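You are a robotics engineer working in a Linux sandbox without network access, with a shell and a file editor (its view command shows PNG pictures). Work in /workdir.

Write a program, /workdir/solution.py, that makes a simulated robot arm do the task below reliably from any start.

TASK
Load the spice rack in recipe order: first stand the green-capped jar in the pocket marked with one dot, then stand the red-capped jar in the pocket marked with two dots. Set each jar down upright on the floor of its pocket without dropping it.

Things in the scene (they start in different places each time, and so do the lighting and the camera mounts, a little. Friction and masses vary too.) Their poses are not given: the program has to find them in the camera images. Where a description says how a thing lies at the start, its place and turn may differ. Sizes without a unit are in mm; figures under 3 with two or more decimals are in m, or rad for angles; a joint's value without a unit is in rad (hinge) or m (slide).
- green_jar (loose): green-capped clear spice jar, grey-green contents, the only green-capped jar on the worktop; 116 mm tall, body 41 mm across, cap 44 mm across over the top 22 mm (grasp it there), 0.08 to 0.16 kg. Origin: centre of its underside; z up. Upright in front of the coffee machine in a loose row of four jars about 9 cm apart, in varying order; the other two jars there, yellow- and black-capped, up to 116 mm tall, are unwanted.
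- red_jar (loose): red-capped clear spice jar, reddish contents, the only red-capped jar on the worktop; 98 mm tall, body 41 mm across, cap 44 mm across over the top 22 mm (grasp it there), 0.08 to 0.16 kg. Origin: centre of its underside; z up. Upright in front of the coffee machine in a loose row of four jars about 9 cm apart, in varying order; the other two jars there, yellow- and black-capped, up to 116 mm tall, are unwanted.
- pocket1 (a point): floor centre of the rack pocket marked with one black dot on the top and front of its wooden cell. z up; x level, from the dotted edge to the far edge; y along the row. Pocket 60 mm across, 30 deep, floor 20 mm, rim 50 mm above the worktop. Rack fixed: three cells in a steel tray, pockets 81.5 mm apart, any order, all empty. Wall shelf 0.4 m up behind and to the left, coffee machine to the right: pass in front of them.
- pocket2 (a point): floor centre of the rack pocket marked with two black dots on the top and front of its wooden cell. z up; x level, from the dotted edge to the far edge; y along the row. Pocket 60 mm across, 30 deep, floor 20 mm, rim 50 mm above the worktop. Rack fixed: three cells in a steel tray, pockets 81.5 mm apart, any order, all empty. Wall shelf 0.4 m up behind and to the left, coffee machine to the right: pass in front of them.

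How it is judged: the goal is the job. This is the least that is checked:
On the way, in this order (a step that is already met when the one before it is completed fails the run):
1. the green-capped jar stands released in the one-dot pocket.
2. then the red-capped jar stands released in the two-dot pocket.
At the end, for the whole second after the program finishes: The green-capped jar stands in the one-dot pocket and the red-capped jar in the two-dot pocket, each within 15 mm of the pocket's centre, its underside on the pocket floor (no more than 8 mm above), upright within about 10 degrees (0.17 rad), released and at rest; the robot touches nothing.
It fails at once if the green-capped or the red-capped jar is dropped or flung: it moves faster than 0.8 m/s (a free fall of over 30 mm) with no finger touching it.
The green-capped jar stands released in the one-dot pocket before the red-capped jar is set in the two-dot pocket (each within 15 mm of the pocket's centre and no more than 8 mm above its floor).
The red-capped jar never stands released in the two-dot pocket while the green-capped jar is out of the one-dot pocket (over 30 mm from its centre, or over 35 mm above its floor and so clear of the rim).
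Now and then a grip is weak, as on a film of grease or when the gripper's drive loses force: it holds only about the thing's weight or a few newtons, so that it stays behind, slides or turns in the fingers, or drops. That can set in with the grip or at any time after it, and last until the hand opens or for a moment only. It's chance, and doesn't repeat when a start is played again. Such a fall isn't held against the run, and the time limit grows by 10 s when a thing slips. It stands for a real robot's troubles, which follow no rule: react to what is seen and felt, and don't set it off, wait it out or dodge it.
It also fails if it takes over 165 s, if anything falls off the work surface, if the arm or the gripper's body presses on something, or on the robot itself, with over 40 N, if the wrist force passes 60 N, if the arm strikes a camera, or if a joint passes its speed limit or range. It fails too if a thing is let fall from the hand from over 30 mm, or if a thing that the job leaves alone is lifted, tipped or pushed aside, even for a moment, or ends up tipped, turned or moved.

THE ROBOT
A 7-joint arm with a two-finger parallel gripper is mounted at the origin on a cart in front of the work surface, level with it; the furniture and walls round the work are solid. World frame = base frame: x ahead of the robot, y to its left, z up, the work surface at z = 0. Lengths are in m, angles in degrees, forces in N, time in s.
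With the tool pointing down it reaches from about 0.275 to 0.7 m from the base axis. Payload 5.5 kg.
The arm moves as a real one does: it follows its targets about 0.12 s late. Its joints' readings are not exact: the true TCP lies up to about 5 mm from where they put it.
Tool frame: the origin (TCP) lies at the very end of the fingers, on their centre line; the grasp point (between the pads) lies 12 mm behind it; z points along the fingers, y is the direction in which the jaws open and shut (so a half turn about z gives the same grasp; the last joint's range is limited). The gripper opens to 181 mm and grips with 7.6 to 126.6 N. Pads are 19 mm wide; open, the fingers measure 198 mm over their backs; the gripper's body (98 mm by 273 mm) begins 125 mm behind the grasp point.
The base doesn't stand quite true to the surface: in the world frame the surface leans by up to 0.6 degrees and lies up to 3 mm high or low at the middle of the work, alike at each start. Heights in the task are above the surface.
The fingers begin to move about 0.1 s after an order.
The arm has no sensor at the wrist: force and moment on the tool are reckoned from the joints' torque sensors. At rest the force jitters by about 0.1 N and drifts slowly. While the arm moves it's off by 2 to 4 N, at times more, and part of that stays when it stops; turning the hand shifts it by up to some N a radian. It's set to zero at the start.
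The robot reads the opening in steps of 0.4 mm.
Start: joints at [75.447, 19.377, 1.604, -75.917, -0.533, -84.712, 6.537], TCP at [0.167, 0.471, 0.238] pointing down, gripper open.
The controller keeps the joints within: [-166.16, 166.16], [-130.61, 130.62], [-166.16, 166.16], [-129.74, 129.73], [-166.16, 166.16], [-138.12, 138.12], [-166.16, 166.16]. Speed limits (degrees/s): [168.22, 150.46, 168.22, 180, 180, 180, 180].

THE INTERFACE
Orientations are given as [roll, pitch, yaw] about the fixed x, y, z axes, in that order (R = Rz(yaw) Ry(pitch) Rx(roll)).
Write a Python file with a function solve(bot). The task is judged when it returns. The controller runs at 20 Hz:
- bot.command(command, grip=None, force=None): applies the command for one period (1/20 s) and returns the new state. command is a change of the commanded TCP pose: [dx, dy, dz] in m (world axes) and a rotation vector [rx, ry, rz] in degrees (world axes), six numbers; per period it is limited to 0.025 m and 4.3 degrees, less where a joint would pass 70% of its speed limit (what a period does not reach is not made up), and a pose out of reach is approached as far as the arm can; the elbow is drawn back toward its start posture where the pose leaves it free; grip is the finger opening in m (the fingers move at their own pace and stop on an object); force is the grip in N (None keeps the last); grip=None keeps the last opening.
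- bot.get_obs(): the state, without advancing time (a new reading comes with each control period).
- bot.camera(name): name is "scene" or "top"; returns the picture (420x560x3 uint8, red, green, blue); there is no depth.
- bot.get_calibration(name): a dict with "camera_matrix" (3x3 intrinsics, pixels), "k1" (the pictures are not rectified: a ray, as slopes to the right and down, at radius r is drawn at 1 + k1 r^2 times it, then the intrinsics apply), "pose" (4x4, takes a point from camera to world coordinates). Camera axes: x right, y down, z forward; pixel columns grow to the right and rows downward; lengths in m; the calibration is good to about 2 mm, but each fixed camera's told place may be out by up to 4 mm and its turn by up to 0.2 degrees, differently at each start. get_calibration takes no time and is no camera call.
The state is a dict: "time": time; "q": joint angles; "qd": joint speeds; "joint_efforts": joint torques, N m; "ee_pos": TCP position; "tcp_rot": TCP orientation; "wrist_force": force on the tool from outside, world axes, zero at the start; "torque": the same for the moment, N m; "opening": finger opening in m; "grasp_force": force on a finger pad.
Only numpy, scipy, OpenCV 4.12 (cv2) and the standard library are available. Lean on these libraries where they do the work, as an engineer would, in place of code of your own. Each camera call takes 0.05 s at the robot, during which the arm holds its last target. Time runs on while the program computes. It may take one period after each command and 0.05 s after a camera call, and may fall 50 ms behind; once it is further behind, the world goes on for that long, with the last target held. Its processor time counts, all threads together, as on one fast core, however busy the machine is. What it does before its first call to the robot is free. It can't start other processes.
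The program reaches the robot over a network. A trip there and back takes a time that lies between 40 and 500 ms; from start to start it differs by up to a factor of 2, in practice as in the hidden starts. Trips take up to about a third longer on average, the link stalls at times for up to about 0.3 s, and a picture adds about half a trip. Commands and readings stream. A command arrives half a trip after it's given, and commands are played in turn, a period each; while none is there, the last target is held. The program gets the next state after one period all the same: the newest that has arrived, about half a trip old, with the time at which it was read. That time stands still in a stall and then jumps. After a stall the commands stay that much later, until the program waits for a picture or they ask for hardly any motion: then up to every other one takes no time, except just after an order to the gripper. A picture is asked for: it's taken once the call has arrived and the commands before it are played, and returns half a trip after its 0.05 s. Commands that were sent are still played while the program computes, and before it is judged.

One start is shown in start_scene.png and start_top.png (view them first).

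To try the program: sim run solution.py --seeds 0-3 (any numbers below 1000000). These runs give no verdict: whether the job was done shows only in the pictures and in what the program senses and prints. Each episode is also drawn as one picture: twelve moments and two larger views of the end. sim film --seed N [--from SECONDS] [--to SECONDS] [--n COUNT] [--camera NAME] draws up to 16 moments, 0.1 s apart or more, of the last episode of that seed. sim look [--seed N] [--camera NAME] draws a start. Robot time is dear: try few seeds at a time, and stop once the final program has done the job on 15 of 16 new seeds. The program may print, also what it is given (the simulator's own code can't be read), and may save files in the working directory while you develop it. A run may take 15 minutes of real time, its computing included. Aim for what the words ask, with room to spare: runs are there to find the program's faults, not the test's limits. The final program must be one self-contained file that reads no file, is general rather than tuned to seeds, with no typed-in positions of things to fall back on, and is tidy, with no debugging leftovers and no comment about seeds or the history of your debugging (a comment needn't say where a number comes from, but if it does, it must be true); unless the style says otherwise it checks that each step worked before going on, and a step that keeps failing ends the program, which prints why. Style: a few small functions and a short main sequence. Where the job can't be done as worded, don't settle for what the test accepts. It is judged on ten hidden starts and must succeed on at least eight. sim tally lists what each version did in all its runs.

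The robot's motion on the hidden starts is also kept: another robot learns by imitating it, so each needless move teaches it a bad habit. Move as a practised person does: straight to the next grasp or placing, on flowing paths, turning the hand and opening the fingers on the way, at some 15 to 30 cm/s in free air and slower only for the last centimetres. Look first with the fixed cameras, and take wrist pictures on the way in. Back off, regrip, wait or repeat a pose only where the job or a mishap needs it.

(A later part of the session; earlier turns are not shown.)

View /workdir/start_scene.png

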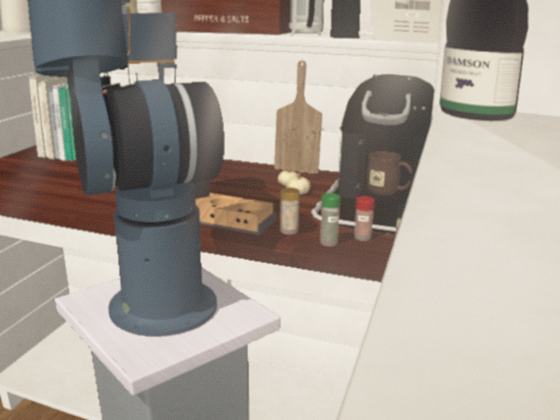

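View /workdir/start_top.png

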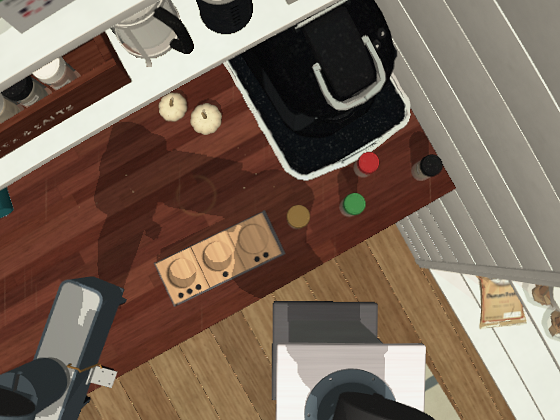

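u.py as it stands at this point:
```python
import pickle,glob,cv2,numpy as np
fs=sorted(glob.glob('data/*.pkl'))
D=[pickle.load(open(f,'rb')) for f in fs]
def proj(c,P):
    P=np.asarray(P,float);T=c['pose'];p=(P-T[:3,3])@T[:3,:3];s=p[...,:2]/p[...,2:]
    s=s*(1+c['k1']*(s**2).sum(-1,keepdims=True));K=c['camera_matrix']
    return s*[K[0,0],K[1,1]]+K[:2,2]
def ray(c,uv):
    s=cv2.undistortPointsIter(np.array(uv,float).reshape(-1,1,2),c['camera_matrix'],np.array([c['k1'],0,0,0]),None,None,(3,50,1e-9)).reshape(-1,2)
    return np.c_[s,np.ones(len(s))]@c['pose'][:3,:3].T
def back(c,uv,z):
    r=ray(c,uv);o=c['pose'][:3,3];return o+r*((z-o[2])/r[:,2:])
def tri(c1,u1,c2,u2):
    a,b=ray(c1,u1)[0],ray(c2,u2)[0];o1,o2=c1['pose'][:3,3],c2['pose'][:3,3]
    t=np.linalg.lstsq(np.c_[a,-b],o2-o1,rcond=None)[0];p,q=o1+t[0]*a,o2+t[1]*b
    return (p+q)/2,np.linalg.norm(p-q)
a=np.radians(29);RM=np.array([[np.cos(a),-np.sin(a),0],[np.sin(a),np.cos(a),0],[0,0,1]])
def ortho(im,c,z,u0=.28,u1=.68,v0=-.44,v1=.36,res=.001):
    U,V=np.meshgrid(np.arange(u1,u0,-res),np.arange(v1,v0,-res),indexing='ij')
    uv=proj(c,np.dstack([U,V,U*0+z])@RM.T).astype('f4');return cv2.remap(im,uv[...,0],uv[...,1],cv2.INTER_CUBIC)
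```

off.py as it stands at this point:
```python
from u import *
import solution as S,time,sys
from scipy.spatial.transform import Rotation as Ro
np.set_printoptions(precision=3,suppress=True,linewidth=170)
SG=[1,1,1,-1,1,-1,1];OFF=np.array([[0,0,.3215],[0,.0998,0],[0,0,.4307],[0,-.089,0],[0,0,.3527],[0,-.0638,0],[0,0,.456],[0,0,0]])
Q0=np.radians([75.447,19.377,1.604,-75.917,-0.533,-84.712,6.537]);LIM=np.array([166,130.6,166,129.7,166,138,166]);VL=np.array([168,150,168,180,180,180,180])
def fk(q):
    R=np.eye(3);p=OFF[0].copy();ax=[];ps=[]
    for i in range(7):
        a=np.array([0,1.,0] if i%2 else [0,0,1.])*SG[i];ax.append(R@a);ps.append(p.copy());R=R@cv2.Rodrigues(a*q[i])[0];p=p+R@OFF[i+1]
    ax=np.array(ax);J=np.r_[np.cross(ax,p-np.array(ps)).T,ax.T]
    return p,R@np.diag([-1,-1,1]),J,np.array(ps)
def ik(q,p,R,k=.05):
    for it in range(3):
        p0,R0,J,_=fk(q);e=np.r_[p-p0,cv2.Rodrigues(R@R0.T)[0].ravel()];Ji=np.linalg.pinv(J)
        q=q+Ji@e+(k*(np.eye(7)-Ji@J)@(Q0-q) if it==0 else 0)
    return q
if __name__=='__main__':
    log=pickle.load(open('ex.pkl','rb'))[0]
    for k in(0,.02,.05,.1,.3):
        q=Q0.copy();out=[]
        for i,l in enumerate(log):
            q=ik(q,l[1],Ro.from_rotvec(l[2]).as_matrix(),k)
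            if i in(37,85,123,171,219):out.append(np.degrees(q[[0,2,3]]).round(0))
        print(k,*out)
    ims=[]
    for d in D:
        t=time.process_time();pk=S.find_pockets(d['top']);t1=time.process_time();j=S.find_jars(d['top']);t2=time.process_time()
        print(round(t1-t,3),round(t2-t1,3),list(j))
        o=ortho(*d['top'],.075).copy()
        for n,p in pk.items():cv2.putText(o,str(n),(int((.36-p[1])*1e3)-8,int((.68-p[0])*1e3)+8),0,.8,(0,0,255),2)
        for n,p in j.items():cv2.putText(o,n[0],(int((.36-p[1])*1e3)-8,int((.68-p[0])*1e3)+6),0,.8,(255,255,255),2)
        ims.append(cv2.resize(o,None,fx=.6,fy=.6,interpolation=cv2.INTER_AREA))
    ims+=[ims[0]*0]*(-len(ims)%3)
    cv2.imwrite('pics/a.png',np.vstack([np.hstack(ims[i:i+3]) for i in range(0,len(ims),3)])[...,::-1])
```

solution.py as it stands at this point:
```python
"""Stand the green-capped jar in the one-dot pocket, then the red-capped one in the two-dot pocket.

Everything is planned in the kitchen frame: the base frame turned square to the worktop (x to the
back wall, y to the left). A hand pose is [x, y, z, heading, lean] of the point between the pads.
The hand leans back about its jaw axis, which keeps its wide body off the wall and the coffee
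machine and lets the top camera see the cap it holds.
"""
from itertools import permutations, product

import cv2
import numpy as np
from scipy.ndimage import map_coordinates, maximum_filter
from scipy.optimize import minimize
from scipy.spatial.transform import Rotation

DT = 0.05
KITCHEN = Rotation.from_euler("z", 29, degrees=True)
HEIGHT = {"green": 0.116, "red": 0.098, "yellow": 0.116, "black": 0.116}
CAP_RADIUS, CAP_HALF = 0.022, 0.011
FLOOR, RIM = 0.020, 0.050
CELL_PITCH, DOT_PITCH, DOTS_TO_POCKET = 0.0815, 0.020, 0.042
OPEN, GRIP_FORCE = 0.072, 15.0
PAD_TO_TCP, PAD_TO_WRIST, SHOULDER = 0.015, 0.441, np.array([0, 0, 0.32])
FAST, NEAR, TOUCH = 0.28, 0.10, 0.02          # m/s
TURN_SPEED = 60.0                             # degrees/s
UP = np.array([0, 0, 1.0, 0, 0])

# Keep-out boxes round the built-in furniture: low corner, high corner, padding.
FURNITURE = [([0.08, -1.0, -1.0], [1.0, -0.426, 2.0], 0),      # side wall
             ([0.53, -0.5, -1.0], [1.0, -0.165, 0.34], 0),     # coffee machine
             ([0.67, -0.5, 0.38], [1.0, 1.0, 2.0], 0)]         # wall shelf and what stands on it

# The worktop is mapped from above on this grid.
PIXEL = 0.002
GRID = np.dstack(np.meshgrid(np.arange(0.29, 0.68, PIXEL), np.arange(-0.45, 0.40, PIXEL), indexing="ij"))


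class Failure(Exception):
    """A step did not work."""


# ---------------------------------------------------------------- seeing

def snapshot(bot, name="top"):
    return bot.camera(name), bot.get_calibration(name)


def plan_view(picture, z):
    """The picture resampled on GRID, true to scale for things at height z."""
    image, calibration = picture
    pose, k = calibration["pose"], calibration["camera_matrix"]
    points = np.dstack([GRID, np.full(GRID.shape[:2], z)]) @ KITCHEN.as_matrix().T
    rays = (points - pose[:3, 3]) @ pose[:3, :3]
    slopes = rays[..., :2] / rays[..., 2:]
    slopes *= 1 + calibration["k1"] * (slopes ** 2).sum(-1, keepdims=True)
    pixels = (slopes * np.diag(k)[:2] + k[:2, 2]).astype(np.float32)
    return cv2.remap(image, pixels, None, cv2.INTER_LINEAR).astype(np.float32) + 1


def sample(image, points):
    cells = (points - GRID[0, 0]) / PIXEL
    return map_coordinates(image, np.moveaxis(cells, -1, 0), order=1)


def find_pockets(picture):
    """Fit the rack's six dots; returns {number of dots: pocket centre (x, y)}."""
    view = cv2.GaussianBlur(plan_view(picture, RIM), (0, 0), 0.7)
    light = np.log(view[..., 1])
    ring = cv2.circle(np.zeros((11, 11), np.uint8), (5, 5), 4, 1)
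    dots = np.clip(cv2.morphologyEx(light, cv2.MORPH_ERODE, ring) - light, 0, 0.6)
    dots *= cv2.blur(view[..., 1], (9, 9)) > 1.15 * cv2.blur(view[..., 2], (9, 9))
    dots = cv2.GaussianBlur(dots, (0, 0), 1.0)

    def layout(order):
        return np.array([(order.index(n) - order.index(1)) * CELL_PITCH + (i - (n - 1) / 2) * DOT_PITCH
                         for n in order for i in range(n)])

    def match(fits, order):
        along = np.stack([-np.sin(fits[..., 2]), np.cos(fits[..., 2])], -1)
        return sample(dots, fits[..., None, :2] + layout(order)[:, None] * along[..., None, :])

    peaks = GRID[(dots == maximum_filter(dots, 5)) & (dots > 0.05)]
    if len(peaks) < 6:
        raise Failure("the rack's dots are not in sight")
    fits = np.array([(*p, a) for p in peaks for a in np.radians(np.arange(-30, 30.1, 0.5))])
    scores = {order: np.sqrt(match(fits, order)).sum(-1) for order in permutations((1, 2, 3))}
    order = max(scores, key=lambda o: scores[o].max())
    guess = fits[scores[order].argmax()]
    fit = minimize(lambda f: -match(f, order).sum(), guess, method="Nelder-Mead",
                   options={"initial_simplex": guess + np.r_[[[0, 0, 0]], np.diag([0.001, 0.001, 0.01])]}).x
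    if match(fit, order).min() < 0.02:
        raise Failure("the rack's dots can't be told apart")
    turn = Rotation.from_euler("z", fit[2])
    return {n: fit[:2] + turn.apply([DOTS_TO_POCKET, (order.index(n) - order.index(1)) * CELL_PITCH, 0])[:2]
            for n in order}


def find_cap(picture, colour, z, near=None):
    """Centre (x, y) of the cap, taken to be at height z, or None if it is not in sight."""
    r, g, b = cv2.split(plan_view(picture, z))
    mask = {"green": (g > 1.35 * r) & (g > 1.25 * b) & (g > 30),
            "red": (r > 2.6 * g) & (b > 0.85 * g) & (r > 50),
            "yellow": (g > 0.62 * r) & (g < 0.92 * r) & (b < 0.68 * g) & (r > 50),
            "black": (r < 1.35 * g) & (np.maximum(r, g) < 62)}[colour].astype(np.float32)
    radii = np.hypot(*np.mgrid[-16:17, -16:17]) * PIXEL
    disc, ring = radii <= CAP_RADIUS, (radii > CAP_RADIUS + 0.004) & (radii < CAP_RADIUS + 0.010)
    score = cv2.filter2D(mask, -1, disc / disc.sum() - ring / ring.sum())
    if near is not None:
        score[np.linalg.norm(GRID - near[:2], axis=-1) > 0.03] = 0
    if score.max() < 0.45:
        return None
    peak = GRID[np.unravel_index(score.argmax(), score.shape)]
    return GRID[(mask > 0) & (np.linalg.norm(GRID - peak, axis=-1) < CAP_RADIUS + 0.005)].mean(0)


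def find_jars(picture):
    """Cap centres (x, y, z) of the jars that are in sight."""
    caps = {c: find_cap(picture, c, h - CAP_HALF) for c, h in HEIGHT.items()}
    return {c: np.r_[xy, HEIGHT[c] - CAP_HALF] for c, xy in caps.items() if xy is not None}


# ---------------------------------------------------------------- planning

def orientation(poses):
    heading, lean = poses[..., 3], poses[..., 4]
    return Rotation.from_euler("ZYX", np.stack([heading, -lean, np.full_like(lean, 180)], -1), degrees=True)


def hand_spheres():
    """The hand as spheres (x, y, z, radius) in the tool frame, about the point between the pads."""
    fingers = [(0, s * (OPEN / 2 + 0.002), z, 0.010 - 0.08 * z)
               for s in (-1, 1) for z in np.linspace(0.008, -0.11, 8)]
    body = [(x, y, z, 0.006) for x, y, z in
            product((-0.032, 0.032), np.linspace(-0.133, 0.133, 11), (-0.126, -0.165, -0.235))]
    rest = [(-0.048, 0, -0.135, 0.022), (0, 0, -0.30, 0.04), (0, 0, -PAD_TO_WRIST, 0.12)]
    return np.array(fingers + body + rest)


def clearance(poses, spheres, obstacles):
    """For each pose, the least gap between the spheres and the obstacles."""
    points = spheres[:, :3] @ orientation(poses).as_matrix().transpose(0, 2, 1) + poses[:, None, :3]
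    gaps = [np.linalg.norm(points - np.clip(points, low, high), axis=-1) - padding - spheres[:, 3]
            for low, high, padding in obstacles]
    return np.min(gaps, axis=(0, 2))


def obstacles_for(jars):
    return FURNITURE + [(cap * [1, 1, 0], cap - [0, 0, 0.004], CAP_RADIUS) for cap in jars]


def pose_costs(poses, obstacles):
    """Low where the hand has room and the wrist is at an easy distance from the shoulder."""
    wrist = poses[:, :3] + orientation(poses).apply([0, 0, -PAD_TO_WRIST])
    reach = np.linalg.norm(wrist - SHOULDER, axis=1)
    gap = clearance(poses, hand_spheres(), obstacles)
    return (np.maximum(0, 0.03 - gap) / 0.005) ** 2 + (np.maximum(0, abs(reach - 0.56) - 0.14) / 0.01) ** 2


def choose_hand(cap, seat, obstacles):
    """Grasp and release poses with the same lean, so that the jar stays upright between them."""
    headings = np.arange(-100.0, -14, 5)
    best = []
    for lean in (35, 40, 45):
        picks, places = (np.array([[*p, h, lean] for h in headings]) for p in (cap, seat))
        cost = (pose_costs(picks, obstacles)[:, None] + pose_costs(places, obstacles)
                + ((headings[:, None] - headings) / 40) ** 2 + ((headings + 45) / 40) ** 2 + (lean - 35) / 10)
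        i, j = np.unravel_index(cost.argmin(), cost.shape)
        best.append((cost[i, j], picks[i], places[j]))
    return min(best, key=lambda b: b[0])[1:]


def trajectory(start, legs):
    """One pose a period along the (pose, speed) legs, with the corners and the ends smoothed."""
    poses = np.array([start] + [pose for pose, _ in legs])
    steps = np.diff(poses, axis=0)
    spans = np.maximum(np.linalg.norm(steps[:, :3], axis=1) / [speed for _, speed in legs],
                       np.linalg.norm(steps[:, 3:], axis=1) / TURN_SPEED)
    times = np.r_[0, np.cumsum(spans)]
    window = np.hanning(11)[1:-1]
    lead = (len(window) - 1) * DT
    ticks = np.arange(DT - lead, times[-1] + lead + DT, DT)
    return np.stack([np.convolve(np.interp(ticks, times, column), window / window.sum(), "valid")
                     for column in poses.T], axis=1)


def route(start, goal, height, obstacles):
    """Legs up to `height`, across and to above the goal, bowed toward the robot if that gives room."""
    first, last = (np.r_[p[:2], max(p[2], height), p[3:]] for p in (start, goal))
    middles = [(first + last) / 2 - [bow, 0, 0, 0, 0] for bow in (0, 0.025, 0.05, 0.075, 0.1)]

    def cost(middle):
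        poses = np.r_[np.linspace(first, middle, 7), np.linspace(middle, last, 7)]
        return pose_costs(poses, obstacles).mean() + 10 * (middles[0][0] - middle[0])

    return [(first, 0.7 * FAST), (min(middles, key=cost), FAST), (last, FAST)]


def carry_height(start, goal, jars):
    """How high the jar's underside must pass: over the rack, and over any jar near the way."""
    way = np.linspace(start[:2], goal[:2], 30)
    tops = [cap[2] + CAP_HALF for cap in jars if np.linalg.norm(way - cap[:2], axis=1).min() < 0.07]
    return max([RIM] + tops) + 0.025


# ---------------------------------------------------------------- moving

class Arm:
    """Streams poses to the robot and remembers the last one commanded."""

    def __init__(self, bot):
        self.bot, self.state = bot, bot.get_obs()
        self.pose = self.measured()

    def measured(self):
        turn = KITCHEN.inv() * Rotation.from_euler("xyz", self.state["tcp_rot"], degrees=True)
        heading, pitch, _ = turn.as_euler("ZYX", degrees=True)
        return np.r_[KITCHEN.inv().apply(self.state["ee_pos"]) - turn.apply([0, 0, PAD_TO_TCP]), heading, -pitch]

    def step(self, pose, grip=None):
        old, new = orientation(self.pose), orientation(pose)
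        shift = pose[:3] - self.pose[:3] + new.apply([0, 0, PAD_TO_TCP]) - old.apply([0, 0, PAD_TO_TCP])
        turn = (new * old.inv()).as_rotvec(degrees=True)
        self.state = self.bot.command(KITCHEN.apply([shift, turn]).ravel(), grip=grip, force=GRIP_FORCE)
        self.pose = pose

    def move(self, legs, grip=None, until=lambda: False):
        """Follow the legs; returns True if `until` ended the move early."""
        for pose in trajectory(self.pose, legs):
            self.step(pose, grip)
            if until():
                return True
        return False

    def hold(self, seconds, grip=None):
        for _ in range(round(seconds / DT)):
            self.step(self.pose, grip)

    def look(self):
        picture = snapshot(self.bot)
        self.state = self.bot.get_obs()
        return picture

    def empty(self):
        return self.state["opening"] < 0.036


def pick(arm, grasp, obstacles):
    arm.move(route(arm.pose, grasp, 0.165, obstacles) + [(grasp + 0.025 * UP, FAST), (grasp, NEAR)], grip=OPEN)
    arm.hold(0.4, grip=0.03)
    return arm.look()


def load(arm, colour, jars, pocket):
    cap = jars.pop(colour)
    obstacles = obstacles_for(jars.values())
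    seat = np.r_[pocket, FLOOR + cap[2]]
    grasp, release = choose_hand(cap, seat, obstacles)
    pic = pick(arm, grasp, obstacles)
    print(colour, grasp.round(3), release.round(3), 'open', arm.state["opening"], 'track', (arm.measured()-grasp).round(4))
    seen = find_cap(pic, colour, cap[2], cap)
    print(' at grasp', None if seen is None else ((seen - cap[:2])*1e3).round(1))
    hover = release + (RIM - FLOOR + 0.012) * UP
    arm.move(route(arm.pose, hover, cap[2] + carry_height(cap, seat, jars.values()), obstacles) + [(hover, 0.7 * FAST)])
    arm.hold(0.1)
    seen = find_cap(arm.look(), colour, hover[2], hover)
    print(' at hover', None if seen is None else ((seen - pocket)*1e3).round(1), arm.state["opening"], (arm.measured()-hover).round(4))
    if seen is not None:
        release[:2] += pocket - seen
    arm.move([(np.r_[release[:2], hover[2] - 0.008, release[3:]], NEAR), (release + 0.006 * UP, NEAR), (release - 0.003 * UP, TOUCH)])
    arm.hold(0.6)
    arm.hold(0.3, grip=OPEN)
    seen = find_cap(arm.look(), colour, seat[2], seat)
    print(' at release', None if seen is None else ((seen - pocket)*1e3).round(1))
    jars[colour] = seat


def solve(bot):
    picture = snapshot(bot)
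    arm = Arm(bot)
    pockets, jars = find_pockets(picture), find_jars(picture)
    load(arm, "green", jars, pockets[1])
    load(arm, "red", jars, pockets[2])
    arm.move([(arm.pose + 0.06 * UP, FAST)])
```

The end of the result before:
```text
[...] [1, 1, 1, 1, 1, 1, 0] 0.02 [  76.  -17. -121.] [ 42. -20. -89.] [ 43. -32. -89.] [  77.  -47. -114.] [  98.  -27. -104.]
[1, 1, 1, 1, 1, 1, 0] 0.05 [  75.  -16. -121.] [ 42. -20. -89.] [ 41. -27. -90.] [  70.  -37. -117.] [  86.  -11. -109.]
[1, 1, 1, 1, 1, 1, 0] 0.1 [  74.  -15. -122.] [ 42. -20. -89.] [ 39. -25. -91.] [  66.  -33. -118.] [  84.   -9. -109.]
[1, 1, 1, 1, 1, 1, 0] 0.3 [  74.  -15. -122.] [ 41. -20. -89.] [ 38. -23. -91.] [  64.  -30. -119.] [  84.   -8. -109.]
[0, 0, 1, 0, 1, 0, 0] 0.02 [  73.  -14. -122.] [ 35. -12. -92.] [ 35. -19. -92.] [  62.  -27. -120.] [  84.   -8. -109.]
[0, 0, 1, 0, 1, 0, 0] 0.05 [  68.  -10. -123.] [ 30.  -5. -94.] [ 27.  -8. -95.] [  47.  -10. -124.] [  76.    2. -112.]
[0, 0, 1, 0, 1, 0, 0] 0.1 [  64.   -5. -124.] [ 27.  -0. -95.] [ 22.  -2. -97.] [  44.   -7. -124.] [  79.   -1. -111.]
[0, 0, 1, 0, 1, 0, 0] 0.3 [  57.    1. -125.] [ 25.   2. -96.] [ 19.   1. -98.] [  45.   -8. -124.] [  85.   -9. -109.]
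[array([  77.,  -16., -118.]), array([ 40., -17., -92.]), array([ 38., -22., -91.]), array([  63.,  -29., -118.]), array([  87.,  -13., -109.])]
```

```bash
cd /workdir; sed -i 's/@(Q0-q) if it==0/@((Q0-q)*[1,1,1,1,1,1,0]) if it==0/; s/def ik(q,p,R,k=.05)/def ik(q,p,R,k=.08)/' off.py
cat > dry.py <<'E'
from off import *
def check(q,traj,obs):
    Qs=[q]
    for pose in traj:
        R=S.KITCHEN*S.orientation(pose);p=S.KITCHEN.apply(pose[:3])+R.apply([0,0,S.PAD_TO_TCP]);Qs.append(ik(Qs[-1],p,R.as_matrix()))
    A=np.degrees(Qs)
    return Qs[-1],"T%.1f lim%4.0f(j%d) v%.2f gap%3.0f"%(len(traj)*.05,(LIM-abs(A)).min(),(LIM-abs(A)).min(0).argmin()+1,(abs(np.diff(A,axis=0))/.05/VL).max(),1e3*S.clearance(traj,S.hand_spheres(),obs).min())
if __name__=='__main__':
  for d in D:
    pk=S.find_pockets(d['top']);jars=S.find_jars(d['top']);q=Q0.copy()
    class B: get_obs=lambda s:d['obs']
    pose=S.Arm(B()).pose
    for c,n in(('green',1),('red',2)):
        cap=jars.pop(c);obs=S.obstacles_for(jars.values());seat=np.r_[pk[n],.02+cap[2]]
        t=time.process_time();g,r=S.choose_hand(cap,seat,obs)
        t1=S.trajectory(pose,S.route(pose,g,.165,obs)+[(g+.025*S.UP,.28),(g,.1)]);t=time.process_time()-t
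        t2=S.trajectory(g,S.route(g,r+.042*S.UP,cap[2]+S.carry_height(cap,seat,jars.values()),obs)+[(r,.2)])
        q,a=check(q,t1,obs);q,b=check(q,t2,obs);pose=r;jars[c]=seat
        print(c[0],g,r,a,'|',b,round(t,2))
E
python3 dry.py
```

```text
g [  0.408  -0.211   0.105 -85.     45.   ] [  0.536   0.202   0.125 -65.     45.   ] T3.1 lim  -1(j4) v0.44 gap 26 | T3.1 lim   8(j4) v0.22 gap 26 0.01
r [  0.423  -0.065   0.087 -75.     35.   ] [  0.56    0.041   0.107 -60.     35.   ] T2.1 lim  11(j4) v0.25 gap  7 | T1.7 lim  11(j4) v0.17 gap 49 0.01
g [  0.454  -0.041   0.105 -65.     35.   ] [  0.549   0.139   0.125 -55.     35.   ] T2.7 lim  11(j4) v0.45 gap101 | T1.8 lim  11(j4) v0.18 gap 69 0.01
r [   0.359   -0.242    0.087 -100.      35.   ] [  0.557   0.22    0.107 -75.     35.   ] T2.6 lim  14(j4) v0.21 gap  7 | T3.8 lim  14(j4) v0.32 gap -2 0.01
g [  0.446  -0.257   0.105 -80.     35.   ] [  0.494   0.073   0.125 -65.     35.   ] T3.0 lim   9(j4) v0.33 gap -6 | T3.0 lim  15(j4) v0.18 gap -6 0.01
r [  0.357  -0.31    0.087 -95.     35.   ] [  0.49    0.155   0.107 -70.     35.   ] T2.6 lim  10(j4) v0.23 gap  7 | T3.7 lim  11(j4) v0.20 gap 20 0.01
g [  0.452  -0.294   0.105 -75.     35.   ] [  0.492   0.084   0.125 -60.     35.   ] T3.1 lim   9(j4) v0.29 gap -6 | T2.5 lim  14(j4) v0.25 gap -6 0.01
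r [  0.576  -0.085   0.087 -75.     35.   ] [  0.487   0.002   0.107 -90.     35.   ] T1.8 lim  26(j4) v0.22 gap  7 | T1.9 lim  29(j4) v0.30 gap  8 0.01
g [  0.399  -0.215   0.105 -85.     45.   ] [  0.494   0.057   0.125 -65.     45.   ] T3.1 lim  -2(j4) v0.44 gap 22 | T2.8 lim   6(j4) v0.16 gap 22 0.01
r [  0.448  -0.364   0.087 -75.     35.   ] [  0.496   0.138   0.107 -60.     35.   ] T2.6 lim   9(j4) v0.29 gap -6 | T3.8 lim  15(j4) v0.30 gap -6 0.01
g [  0.358  -0.283   0.105 -95.     35.   ] [  0.604   0.154   0.125 -70.     35.   ] T3.2 lim   4(j4) v0.35 gap 23 | T3.7 lim  11(j4) v0.30 gap -6 0.01
r [  0.454  -0.02    0.087 -65.     35.   ] [  0.591  -0.009   0.107 -55.     35.   ] T2.1 lim  11(j4) v0.34 gap  1 | T1.6 lim  11(j4) v0.18 gap 36 0.01
g [  0.426  -0.242   0.105 -80.     45.   ] [  0.427   0.009   0.125 -65.     45.   ] T3.0 lim  -2(j4) v0.43 gap  5 | T2.0 lim   5(j4) v0.19 gap  5 0.01
r [  0.392  -0.352   0.087 -80.     35.   ] [  0.428  -0.073   0.107 -85.     35.   ] T2.4 lim   4(j4) v0.27 gap  6 | T2.8 lim   8(j4) v0.30 gap  9 0.01
g [  0.439  -0.164   0.105 -80.     35.   ] [  0.595   0.084   0.125 -65.     35.   ] T2.9 lim  10(j4) v0.39 gap 43 | T2.3 lim  14(j4) v0.25 gap -2 0.01
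r [  0.356  -0.28    0.087 -95.     35.   ] [  0.598   0.165   0.107 -70.     35.   ] T2.7 lim  10(j4) v0.21 gap  7 | T3.9 lim  10(j4) v0.30 gap -6 0.01
g [  0.432  -0.317   0.105 -80.     35.   ] [  0.452   0.106   0.125 -65.     35.   ] T3.2 lim   8(j4) v0.30 gap -6 | T3.2 lim  15(j4) v0.22 gap -6 0.01
r [  0.398  -0.226   0.087 -85.     40.   ] [  0.461   0.024   0.107 -85.     40.   ] T2.2 lim   7(j4) v0.21 gap  2 | T2.7 lim   7(j4) v0.19 gap  2 0.01
g [  0.534  -0.053   0.105 -50.     35.   ] [  0.484   0.131   0.125 -50.     35.   ] T2.5 lim  13(j4) v0.44 gap 78 | T1.8 lim  13(j4) v0.19 gap 78 0.01
r [  0.397  -0.299   0.087 -80.     35.   ] [  0.493   0.05    0.107 -80.     35.   ] T2.7 lim   7(j4) v0.24 gap -2 | T3.2 lim   7(j4) v0.26 gap  4 0.01
g [  0.424  -0.096   0.105 -80.     35.   ] [  0.561   0.124   0.125 -65.     35.   ] T2.9 lim  11(j4) v0.42 gap 89 | T2.0 lim  14(j4) v0.19 gap 30 0.01
r [  0.383  -0.311   0.087 -90.     35.   ] [  0.556   0.043   0.107 -80.     35.   ] T2.9 lim  10(j4) v0.24 gap  7 | T2.7 lim  12(j4) v0.26 gap  8 0.01
g [  0.418  -0.246   0.105 -80.     45.   ] [  0.555   0.065   0.125 -65.     45.   ] T3.0 lim  -3(j4) v0.43 gap  2 | T3.0 lim   3(j4) v0.19 gap  2 0.01
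r [  0.379  -0.315   0.087 -90.     35.   ] [  0.569   0.228   0.107 -70.     35.   ] T2.7 lim   9(j4) v0.27 gap  7 | T4.1 lim  11(j4) v0.33 gap -5 0.01
g [  0.446  -0.246   0.105 -75.     45.   ] [  0.604   0.119   0.125 -60.     45.   ] T2.9 lim  -2(j4) v0.43 gap  5 | T3.1 lim   3(j4) v0.25 gap  5 0.01
r [  0.442  -0.167   0.087 -80.     35.   ] [  0.596  -0.044   0.107 -65.     35.   ] T2.2 lim  13(j4) v0.19 gap  7 | T2.0 lim  13(j4) v0.22 gap 11 0.01
g [  0.36   -0.307   0.105 -95.     35.   ] [  0.56    0.182   0.125 -70.     35.   ] T3.2 lim   4(j4) v0.34 gap 19 | T3.7 lim  12(j4) v0.27 gap  4 0.01
r [  0.393  -0.212   0.087 -90.     45.   ] [  0.558   0.1     0.107 -85.     45.   ] T2.6 lim  10(j4) v0.22 gap  7 | T3.2 lim  10(j4) v0.35 gap -6 0.01
```

```bash
cd /workdir; python3 - <<'E'
s=open('solution.py').read()
s=s.replace('''    gaps = [np.linalg.norm(points - np.clip(points, low, high), axis=-1) - padding - spheres[:, 3]
            for low, high, padding in obstacles]
''','''    gaps = []
    for low, high, padding in obstacles:
        beyond = np.maximum(low - points, points - high)
        distance = np.linalg.norm(np.maximum(beyond, 0), axis=-1) + np.minimum(beyond.max(-1), 0)
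        gaps.append(distance - padding - spheres[:, 3])
''').replace("-PAD_TO_WRIST, 0.12)","-PAD_TO_WRIST, 0.09)")
open('solution.py','w').write(s)
E
python3 - <<'E'
from off import *
sp=S.hand_spheres()
for p in[(.448,-.364,.087),(.392,-.352,.087),(.432,-.317,.105),(.452,-.294,.105),(.446,-.257,.105),(.46,-.2,.087),(.36,-.31,.1),(.576,-.085,.087),(.61,-.04,.107),(.61,.2,.107),(.42,0,.107)]:
    print(p,end=' ')
    for L in(0,10,15,20,25,30,35,45):
        P=np.array([[*p,h,L] for h in range(-130,50,5)],float)
        reach=np.linalg.norm(P[:,:3]+S.orientation(P).apply([0,0,-.441])-S.SHOULDER,axis=1)
        g=np.where(reach>.39,S.clearance(P,sp,S.FURNITURE),-1);i=g.argmax()
        print('L%d:%4d@%4d'%(L,g[i]*1e3,P[i,3]),end=' ')
    print()
E
```

```text
(0.448, -0.364, 0.087) L0: -51@-125 L10: -36@ -50 L15: -28@ -50 L20: -19@ -50 L25: -10@ -50 L30:  -3@ -50 L35: -33@ -70 L45: -43@ -80 
(0.392, -0.352, 0.087) L0: -15@-110 L10:   3@ -70 L15:  12@ -65 L20:  16@ -65 L25:  22@ -60 L30:  12@ -75 L35:   3@ -85 L45:   0@ -90 
(0.432, -0.317, 0.105) L0: -19@ -40 L10:  -5@ -40 L15:   2@ -40 L20:   9@ -40 L25:  16@ -40 L30: -13@ -65 L35: -24@ -75 L45: -27@ -80 
(0.452, -0.294, 0.105) L0:  -6@   0 L10:   1@ -25 L15:   6@ -30 L20:  16@ -30 L25:  22@ -30 L30:  -3@  -5 L35: -20@   5 L45: -46@ -80 
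(0.446, -0.257, 0.105) L0:  29@   0 L10:  32@ -20 L15:  38@ -20 L20:  45@ -25 L25:  36@ -10 L30:  17@   5 L35:  -7@  15 L45: -14@ -80 
(0.46, -0.2, 0.087) L0:  32@   0 L10:  54@   0 L15:  58@   0 L20:  57@   0 L25:  50@  10 L30:  43@  20 L35:  29@  25 L45:  22@ -75 
(0.36, -0.31, 0.1) L0:  25@-110 L10:  39@ -65 L15:  44@ -60 L20:  48@ -65 L25:  37@ -80 L30:  31@ -90 L35:  31@ -90 L45:  18@ -95 
(0.576, -0.085, 0.087) L0:   4@-105 L10:  36@ -65 L15:  48@ -65 L20:  55@ -70 L25:  54@ -70 L30:  56@ -75 L35:  56@ -75 L45:  58@ -80 
(0.61, -0.04, 0.107) L0: -29@-130 L10:  19@ -50 L15:  31@ -50 L20:  35@ -45 L25:  43@ -45 L30:  55@ -45 L35:  69@ -45 L45:  86@ -50 
(0.61, 0.2, 0.107) L0: -29@-130 L10:  46@   0 L15:  84@   0 L20: 111@   0 L25: 132@   0 L30: 153@   0 L35: 169@   0 L45: 180@ -10 
(0.42, 0, 0.107) L0: 146@ -35 L10: 169@ -40 L15: 179@ -40 L20: 179@ -50 L25: 181@ -55 L30: 181@ -60 L35: 185@ -60 L45: 184@ -60
```

```bash
cd /workdir; python3 - <<'E'
from u import *
ims=[]
for z in(.2,.265):
    o=np.mean([ortho(*D[i]['top'],z,.45,.72,-.45,-.12,.0004) for i in(4,10,12,9)],0);o=(255*(o/255)**.4).astype('u1').copy()
    for u in np.arange(.5,.72,.05):y=int((.72-u)/.0004);cv2.line(o,(0,y),(30,y),(255,0,0));cv2.putText(o,'%.2f'%u,(32,y),0,.5,(255,0,0));cv2.line(o,(0,y),(900,y),(255,255,0))
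    for v in np.arange(-.4,-.12,.05):x=int((-.12-v)/.0004);cv2.putText(o,'%.2f'%v,(x,660),0,.5,(255,0,0));cv2.line(o,(x,0),(x,700),(255,255,0))
    ims.append(o)
top=np.hstack(ims);ims=[]
for u in(.55,.6):
    Z,V=np.meshgrid(np.arange(.36,.05,-.0004),np.arange(-.12,-.45,-.0004),indexing='ij');acc=[]
    for d in D:
        uv=proj(d['scene'][1],np.dstack([Z*0+u,V,Z])@RM.T).astype('f4');acc.append(cv2.remap(d['scene'][0],uv,None,cv2.INTER_CUBIC))
    o=(255*(np.mean(acc,0)/255)**.5).astype('u1').copy()
    for z in np.arange(.1,.36,.05):y=int((.36-z)/.0004);cv2.putText(o,'%.2f'%z,(32,y),0,.5,(255,0,0));cv2.line(o,(0,y),(900,y),(255,255,0))
    ims.append(o)
cv2.imwrite('pics/a.png',np.vstack([top,np.hstack(ims)])[...,::-1])
E
```

View /workdir/pics/a.png

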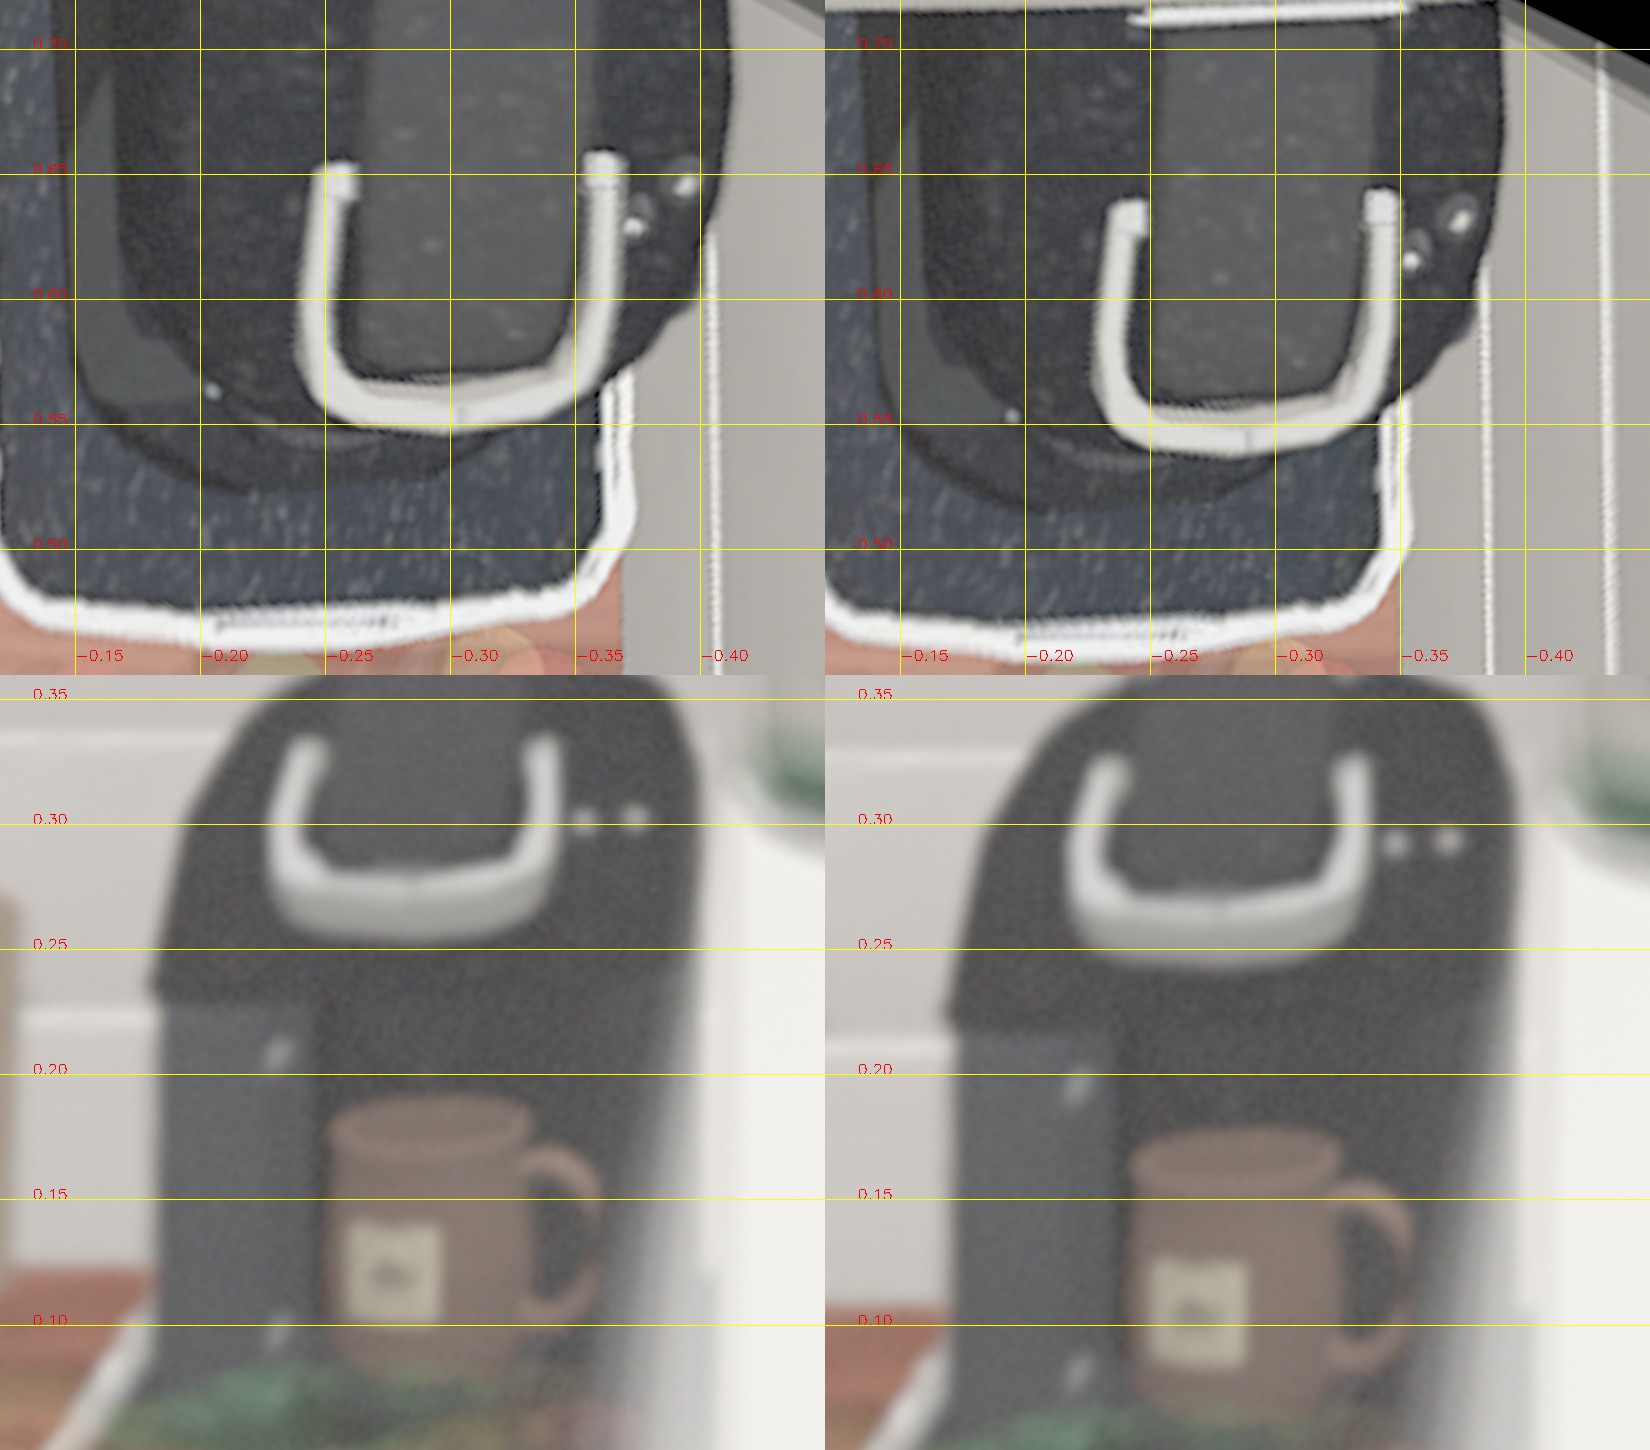

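```bash
cd /workdir; python3 - <<'E'
s=open('solution.py').read()
s=s.replace("([0.53, -0.5, -1.0], [1.0, -0.165, 0.34], 0),     # coffee","([0.567, -0.5, -1.0], [1.0, -0.2, 0.31], 0.03),   # coffee")
s=s.replace('''(x, y, z, 0.006) for x, y, z in
            product((-0.032, 0.032), np.linspace(-0.133, 0.133, 11), (-0.126, -0.165, -0.235))]''','''(x, y, z, 0.01) for x, y, z in
            product((-0.028, 0.028), np.linspace(-0.128, 0.128, 11), (-0.132, -0.18, -0.235))]''')
s=s.replace("(np.maximum(0, abs(reach - 0.56) - 0.14) / 0.01) ** 2","(np.maximum(0, abs(reach - 0.55) - 0.15) / 0.006) ** 2")
s=s.replace("np.arange(-100.0, -14, 5)","np.arange(-100.0, 1, 4)").replace("(35, 40, 45)","(25, 28, 31)").replace("+ ((headings + 45) / 40) ** 2 + (lean - 35) / 10)","+ ((headings + 55) / 25) ** 2 + (31 - lean) / 6)")
s=s.replace("(0, 0.025, 0.05, 0.075, 0.1)","np.arange(-0.06, 0.1, 0.02)").replace("+ 10 * (middles[0][0] - middle[0])","+ 10 * np.linalg.norm(middle - (first + last) / 2)")
open('solution.py','w').write(s)
E
python3 dry.py
```

```text
g [  0.408  -0.211   0.105 -80.     31.   ] [  0.536   0.202   0.125 -64.     31.   ] T2.9 lim   9(j4) v0.34 gap 28 | T3.1 lim  10(j4) v0.21 gap 28 0.01
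r [  0.423  -0.065   0.087 -72.     31.   ] [  0.56    0.041   0.107 -60.     31.   ] T2.1 lim  10(j4) v0.21 gap  7 | T1.7 lim  10(j4) v0.18 gap 43 0.01
g [  0.454  -0.041   0.105 -60.     31.   ] [  0.549   0.139   0.125 -56.     31.   ] T2.6 lim   9(j4) v0.42 gap 98 | T1.8 lim   9(j4) v0.22 gap 59 0.01
r [   0.359   -0.242    0.087 -100.      25.   ] [  0.557   0.22    0.107 -68.     25.   ] T2.6 lim  17(j4) v0.20 gap  7 | T3.8 lim  17(j4) v0.26 gap  3 0.01
g [ 0.446 -0.257  0.105 -4.    25.   ] [  0.494   0.073   0.125 -40.     25.   ] T3.0 lim  22(j4) v0.30 gap 34 | T3.0 lim  17(j4) v0.88 gap 34 0.01
r [  0.357  -0.31    0.087 -92.     31.   ] [  0.49    0.155   0.107 -64.     31.   ] T2.5 lim  12(j4) v0.21 gap  7 | T3.7 lim  12(j4) v0.20 gap 27 0.01
g [  0.452  -0.294   0.105 -36.     25.   ] [  0.492   0.084   0.125 -48.     25.   ] T3.1 lim  18(j4) v0.21 gap 24 | T2.5 lim  18(j4) v0.45 gap 24 0.01
r [  0.576  -0.085   0.087 -80.     31.   ] [  0.487   0.002   0.107 -84.     31.   ] T1.9 lim  24(j4) v0.26 gap -5 | T1.8 lim  32(j4) v0.21 gap -3 0.01
g [  0.399  -0.215   0.105 -80.     31.   ] [  0.494   0.057   0.125 -64.     31.   ] T2.9 lim   8(j4) v0.34 gap 31 | T2.8 lim   9(j4) v0.20 gap 31 0.01
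r [  0.448  -0.364   0.087 -52.     31.   ] [  0.496   0.138   0.107 -56.     31.   ] T2.6 lim   8(j4) v0.48 gap  2 | T3.8 lim  13(j4) v0.41 gap  5 0.01
g [  0.358  -0.283   0.105 -92.     31.   ] [  0.604   0.154   0.125 -64.     31.   ] T3.1 lim   8(j4) v0.32 gap 33 | T3.6 lim  12(j4) v0.26 gap-27 0.01
r [  0.454  -0.02    0.087 -60.     31.   ] [  0.591  -0.009   0.107 -56.     31.   ] T2.0 lim   9(j4) v0.32 gap -3 | T1.6 lim   9(j4) v0.22 gap 26 0.01
g [ 0.426 -0.242  0.105  0.    25.   ] [  0.427   0.009   0.125 -52.     25.   ] T2.9 lim  20(j4) v0.33 gap 46 | T2.1 lim  18(j4) v0.95 gap 46 0.01
r [  0.392  -0.352   0.087 -68.     25.   ] [  0.428  -0.073   0.107 -68.     25.   ] T2.4 lim  13(j4) v0.33 gap  7 | T2.8 lim  13(j4) v0.32 gap 28 0.01
g [  0.439  -0.164   0.105 -72.     31.   ] [  0.595   0.084   0.125 -60.     31.   ] T2.8 lim  11(j4) v0.35 gap 49 | T2.1 lim  11(j4) v0.22 gap  4 0.01
r [  0.356  -0.28    0.087 -96.     31.   ] [  0.598   0.165   0.107 -68.     31.   ] T2.7 lim  13(j4) v0.21 gap  7 | T3.9 lim  13(j4) v0.28 gap-28 0.01
g [  0.432  -0.317   0.105 -48.     25.   ] [  0.452   0.106   0.125 -52.     25.   ] T3.2 lim  17(j4) v0.21 gap 21 | T3.2 lim  17(j4) v0.42 gap 21 0.01
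r [  0.398  -0.226   0.087 -80.     25.   ] [  0.461   0.024   0.107 -64.     25.   ] T2.3 lim  12(j4) v0.22 gap  7 | T2.7 lim  13(j4) v0.20 gap 15 0.01
g [  0.534  -0.053   0.105 -56.     31.   ] [  0.484   0.131   0.125 -56.     31.   ] T2.5 lim  20(j4) v0.37 gap 79 | T1.8 lim  20(j4) v0.17 gap 71 0.01
r [  0.397  -0.299   0.087 -68.     25.   ] [  0.493   0.05    0.107 -64.     25.   ] T2.7 lim  11(j4) v0.30 gap  7 | T3.1 lim  12(j4) v0.25 gap 23 0.01
g [  0.424  -0.096   0.105 -72.     31.   ] [  0.561   0.124   0.125 -60.     31.   ] T2.8 lim  10(j4) v0.39 gap115 | T2.0 lim  10(j4) v0.20 gap 37 0.01
r [  0.383  -0.311   0.087 -76.     25.   ] [  0.556   0.043   0.107 -72.     25.   ] T2.8 lim  12(j4) v0.28 gap  7 | T2.6 lim  13(j4) v0.31 gap  9 0.01
g [  0.418  -0.246   0.105 -64.     25.   ] [  0.555   0.065   0.125 -56.     25.   ] T2.9 lim  12(j4) v0.23 gap 20 | T3.0 lim  12(j4) v0.21 gap 20 0.01
r [  0.379  -0.315   0.087 -80.     25.   ] [  0.569   0.228   0.107 -64.     25.   ] T2.6 lim  14(j4) v0.25 gap  7 | T4.1 lim  14(j4) v0.29 gap -2 0.01
g [  0.446  -0.246   0.105 -60.     28.   ] [  0.604   0.119   0.125 -52.     28.   ] T2.9 lim  11(j4) v0.23 gap 14 | T3.1 lim  11(j4) v0.26 gap -6 0.01
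r [  0.442  -0.167   0.087 -72.     31.   ] [  0.596  -0.044   0.107 -60.     31.   ] T2.2 lim  10(j4) v0.21 gap  7 | T1.8 lim  10(j4) v0.20 gap 12 0.01
g [  0.36   -0.307   0.105 -88.     28.   ] [  0.56    0.182   0.125 -64.     28.   ] T3.1 lim  10(j4) v0.27 gap 28 | T3.7 lim  13(j4) v0.22 gap  9 0.01
r [  0.393  -0.212   0.087 -84.     31.   ] [  0.558   0.1     0.107 -80.     31.   ] T2.6 lim  10(j4) v0.22 gap  7 | T3.1 lim  10(j4) v0.29 gap-10 0.01
```

```bash
cd /workdir; python3 - <<'E'
s=open('solution.py').read()
s=s.replace("np.arange(-100.0, 1, 4)","np.arange(-100.0, -23, 4)").replace("(25, 28, 31)","(22, 25, 28, 31)")
a=s.index("def route");b=s.index("def carry_height")
s=s[:a]+'''def route(start, goal, height, obstacles):
    """Legs up to `height` and across to above the goal, swerving as far as the hand needs for room."""
    first, last = (np.r_[p[:2], max(p[2], height), p[3:]] for p in (start, goal))
    options = np.array(list(product((0.5, 0.3, 0.7), np.arange(-0.03, 0.16, 0.03), (0, -15, 15))))
    share, bow, swing = options.T
    middles = first + share[:, None] * (last - first)
    middles[:, 0] -= bow
    middles[:, 3] += swing
    poses = np.concatenate([np.linspace(end, middles, 6)[1:] for end in (first, last)])
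    costs = pose_costs(poses.reshape(-1, 5), obstacles).reshape(len(poses), -1).mean(0)
    middle = middles[np.argmin(costs + 10 * abs(bow) + abs(swing) / 30)]
    return [(np.r_[start[:2], min(start[2] + 0.03, first[2]), start[3:]], 0.5 * FAST),
            (first, FAST), (middle, FAST), (last, FAST)]


'''+s[b:]
s=s.replace("grasp, 0.165,","grasp, 0.185,")
open('solution.py','w').write(s)
s=open('dry.py').read().replace(".165",".185").replace("q,a=check(q,t1,obs)","q,a=check(q,t1,obs+S.obstacles_for([cap]))")
s=s.replace("pose=r;","b+=' jar%4.0f'%(1e3*min(S.clearance(t2*[1,1,1,0,0],np.array([[0,0,z,.022] for z in np.linspace(0,cap[2]-.01,6)]),obs)));pose=r;")
open('dry.py','w').write(s)
E
python3 dry.py
```

```text
g [  0.408  -0.211   0.105 -80.     31.   ] [  0.536   0.202   0.125 -64.     31.   ] T3.0 lim  10(j4) v0.33 gap  7 | T3.1 lim  10(j4) v0.26 gap 28 jar  13 0.04
r [  0.423  -0.065   0.087 -72.     31.   ] [  0.56    0.041   0.107 -60.     31.   ] T2.3 lim  10(j4) v0.23 gap  7 | T1.7 lim  10(j4) v0.19 gap 43 jar 119 0.04
g [  0.454  -0.041   0.105 -60.     31.   ] [  0.549   0.139   0.125 -56.     31.   ] T2.7 lim   9(j4) v0.41 gap  7 | T1.8 lim   9(j4) v0.22 gap 59 jar 112 0.04
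r [   0.359   -0.242    0.087 -100.      22.   ] [  0.557   0.22    0.107 -68.     22.   ] T2.8 lim  19(j4) v0.25 gap  7 | T3.6 lim  19(j4) v0.26 gap -0 jar  15 0.03
g [  0.446  -0.257   0.105 -44.     22.   ] [  0.494   0.073   0.125 -52.     22.   ] T3.0 lim  17(j4) v0.21 gap  7 | T2.9 lim  17(j4) v0.37 gap 31 jar  14 0.03
r [  0.357  -0.31    0.087 -92.     31.   ] [  0.49    0.155   0.107 -64.     31.   ] T2.7 lim  12(j4) v0.25 gap  7 | T3.6 lim  12(j4) v0.27 gap 27 jar  13 0.03
g [  0.452  -0.294   0.105 -36.     25.   ] [  0.492   0.084   0.125 -48.     25.   ] T3.2 lim  18(j4) v0.20 gap  7 | T2.5 lim  18(j4) v0.45 gap 24 jar  49 0.03
r [  0.576  -0.085   0.087 -80.     31.   ] [  0.487   0.002   0.107 -84.     31.   ] T2.6 lim  14(j4) v0.28 gap-14 | T2.3 lim  12(j4) v0.37 gap -1 jar  37 0.03
g [  0.399  -0.215   0.105 -80.     31.   ] [  0.494   0.057   0.125 -64.     31.   ] T3.0 lim   9(j4) v0.33 gap  7 | T2.7 lim   9(j4) v0.27 gap 31 jar   6 0.04
r [  0.448  -0.364   0.087 -52.     31.   ] [  0.496   0.138   0.107 -56.     31.   ] T2.9 lim   7(j4) v0.50 gap  5 | T3.6 lim  13(j4) v0.41 gap  5 jar   6 0.03
g [  0.358  -0.283   0.105 -92.     31.   ] [  0.604   0.154   0.125 -64.     31.   ] T3.2 lim   8(j4) v0.32 gap  7 | T3.8 lim  11(j4) v0.30 gap-26 jar  28 0.04
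r [  0.454  -0.02    0.087 -60.     31.   ] [  0.591  -0.009   0.107 -56.     31.   ] T2.3 lim   9(j4) v0.32 gap-11 | T1.6 lim   9(j4) v0.22 gap 26 jar 119 0.03
g [  0.426  -0.242   0.105 -52.     22.   ] [  0.427   0.009   0.125 -56.     22.   ] T3.0 lim  14(j4) v0.23 gap  7 | T2.0 lim  14(j4) v0.38 gap 18 jar  34 0.04
r [  0.392  -0.352   0.087 -68.     25.   ] [  0.428  -0.073   0.107 -68.     25.   ] T2.6 lim  14(j4) v0.26 gap  7 | T2.7 lim  13(j4) v0.32 gap 28 jar  32 0.04
g [  0.439  -0.164   0.105 -72.     31.   ] [  0.595   0.084   0.125 -60.     31.   ] T2.9 lim  11(j4) v0.35 gap  7 | T2.1 lim  11(j4) v0.21 gap  4 jar  16 0.04
r [  0.356  -0.28    0.087 -96.     31.   ] [  0.598   0.165   0.107 -68.     31.   ] T2.9 lim  13(j4) v0.24 gap  4 | T4.0 lim  13(j4) v0.30 gap-29 jar  31 0.04
g [  0.432  -0.317   0.105 -48.     25.   ] [  0.452   0.106   0.125 -52.     25.   ] T3.2 lim  17(j4) v0.21 gap  7 | T3.2 lim  17(j4) v0.42 gap 21 jar   6 0.04
r [  0.398  -0.226   0.087 -76.     22.   ] [  0.461   0.024   0.107 -64.     22.   ] T2.5 lim  13(j4) v0.25 gap  7 | T2.6 lim  13(j4) v0.27 gap 15 jar  12 0.04
g [  0.534  -0.053   0.105 -56.     31.   ] [  0.484   0.131   0.125 -56.     31.   ] T2.6 lim  20(j4) v0.36 gap  7 | T1.8 lim  20(j4) v0.20 gap 72 jar  99 0.03
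r [  0.397  -0.299   0.087 -64.     22.   ] [  0.493   0.05    0.107 -64.     22.   ] T2.9 lim  14(j4) v0.36 gap  7 | T3.0 lim  15(j4) v0.29 gap 25 jar  35 0.04
g [  0.424  -0.096   0.105 -72.     31.   ] [  0.561   0.124   0.125 -60.     31.   ] T2.9 lim  10(j4) v0.39 gap  7 | T2.0 lim  10(j4) v0.20 gap 37 jar 125 0.03
r [  0.383  -0.311   0.087 -64.     22.   ] [  0.556   0.043   0.107 -68.     22.   ] T3.0 lim  14(j4) v0.35 gap  7 | T2.5 lim  14(j4) v0.33 gap 11 jar  32 0.03
g [  0.418  -0.246   0.105 -60.     22.   ] [  0.555   0.065   0.125 -56.     22.   ] T3.0 lim  14(j4) v0.22 gap  7 | T2.9 lim  14(j4) v0.28 gap 17 jar  35 0.03
r [  0.379  -0.315   0.087 -80.     25.   ] [  0.569   0.228   0.107 -64.     25.   ] T2.8 lim  15(j4) v0.27 gap  7 | T3.9 lim  15(j4) v0.27 gap -2 jar  26 0.03
g [  0.446  -0.246   0.105 -60.     28.   ] [  0.604   0.119   0.125 -52.     28.   ] T3.0 lim  11(j4) v0.24 gap  7 | T3.0 lim  11(j4) v0.29 gap -6 jar   6 0.03
r [  0.442  -0.167   0.087 -72.     31.   ] [  0.596  -0.044   0.107 -60.     31.   ] T2.5 lim  10(j4) v0.24 gap  7 | T1.8 lim  10(j4) v0.21 gap 11 jar  65 0.03
g [  0.36   -0.307   0.105 -88.     28.   ] [  0.56    0.182   0.125 -64.     28.   ] T3.2 lim  10(j4) v0.28 gap  7 | T3.6 lim  13(j4) v0.27 gap  9 jar  13 0.03
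r [  0.393  -0.212   0.087 -84.     31.   ] [  0.558   0.1     0.107 -80.     31.   ] T2.8 lim  10(j4) v0.25 gap  7 | T3.0 lim  10(j4) v0.28 gap -9 jar   8 0.03
```

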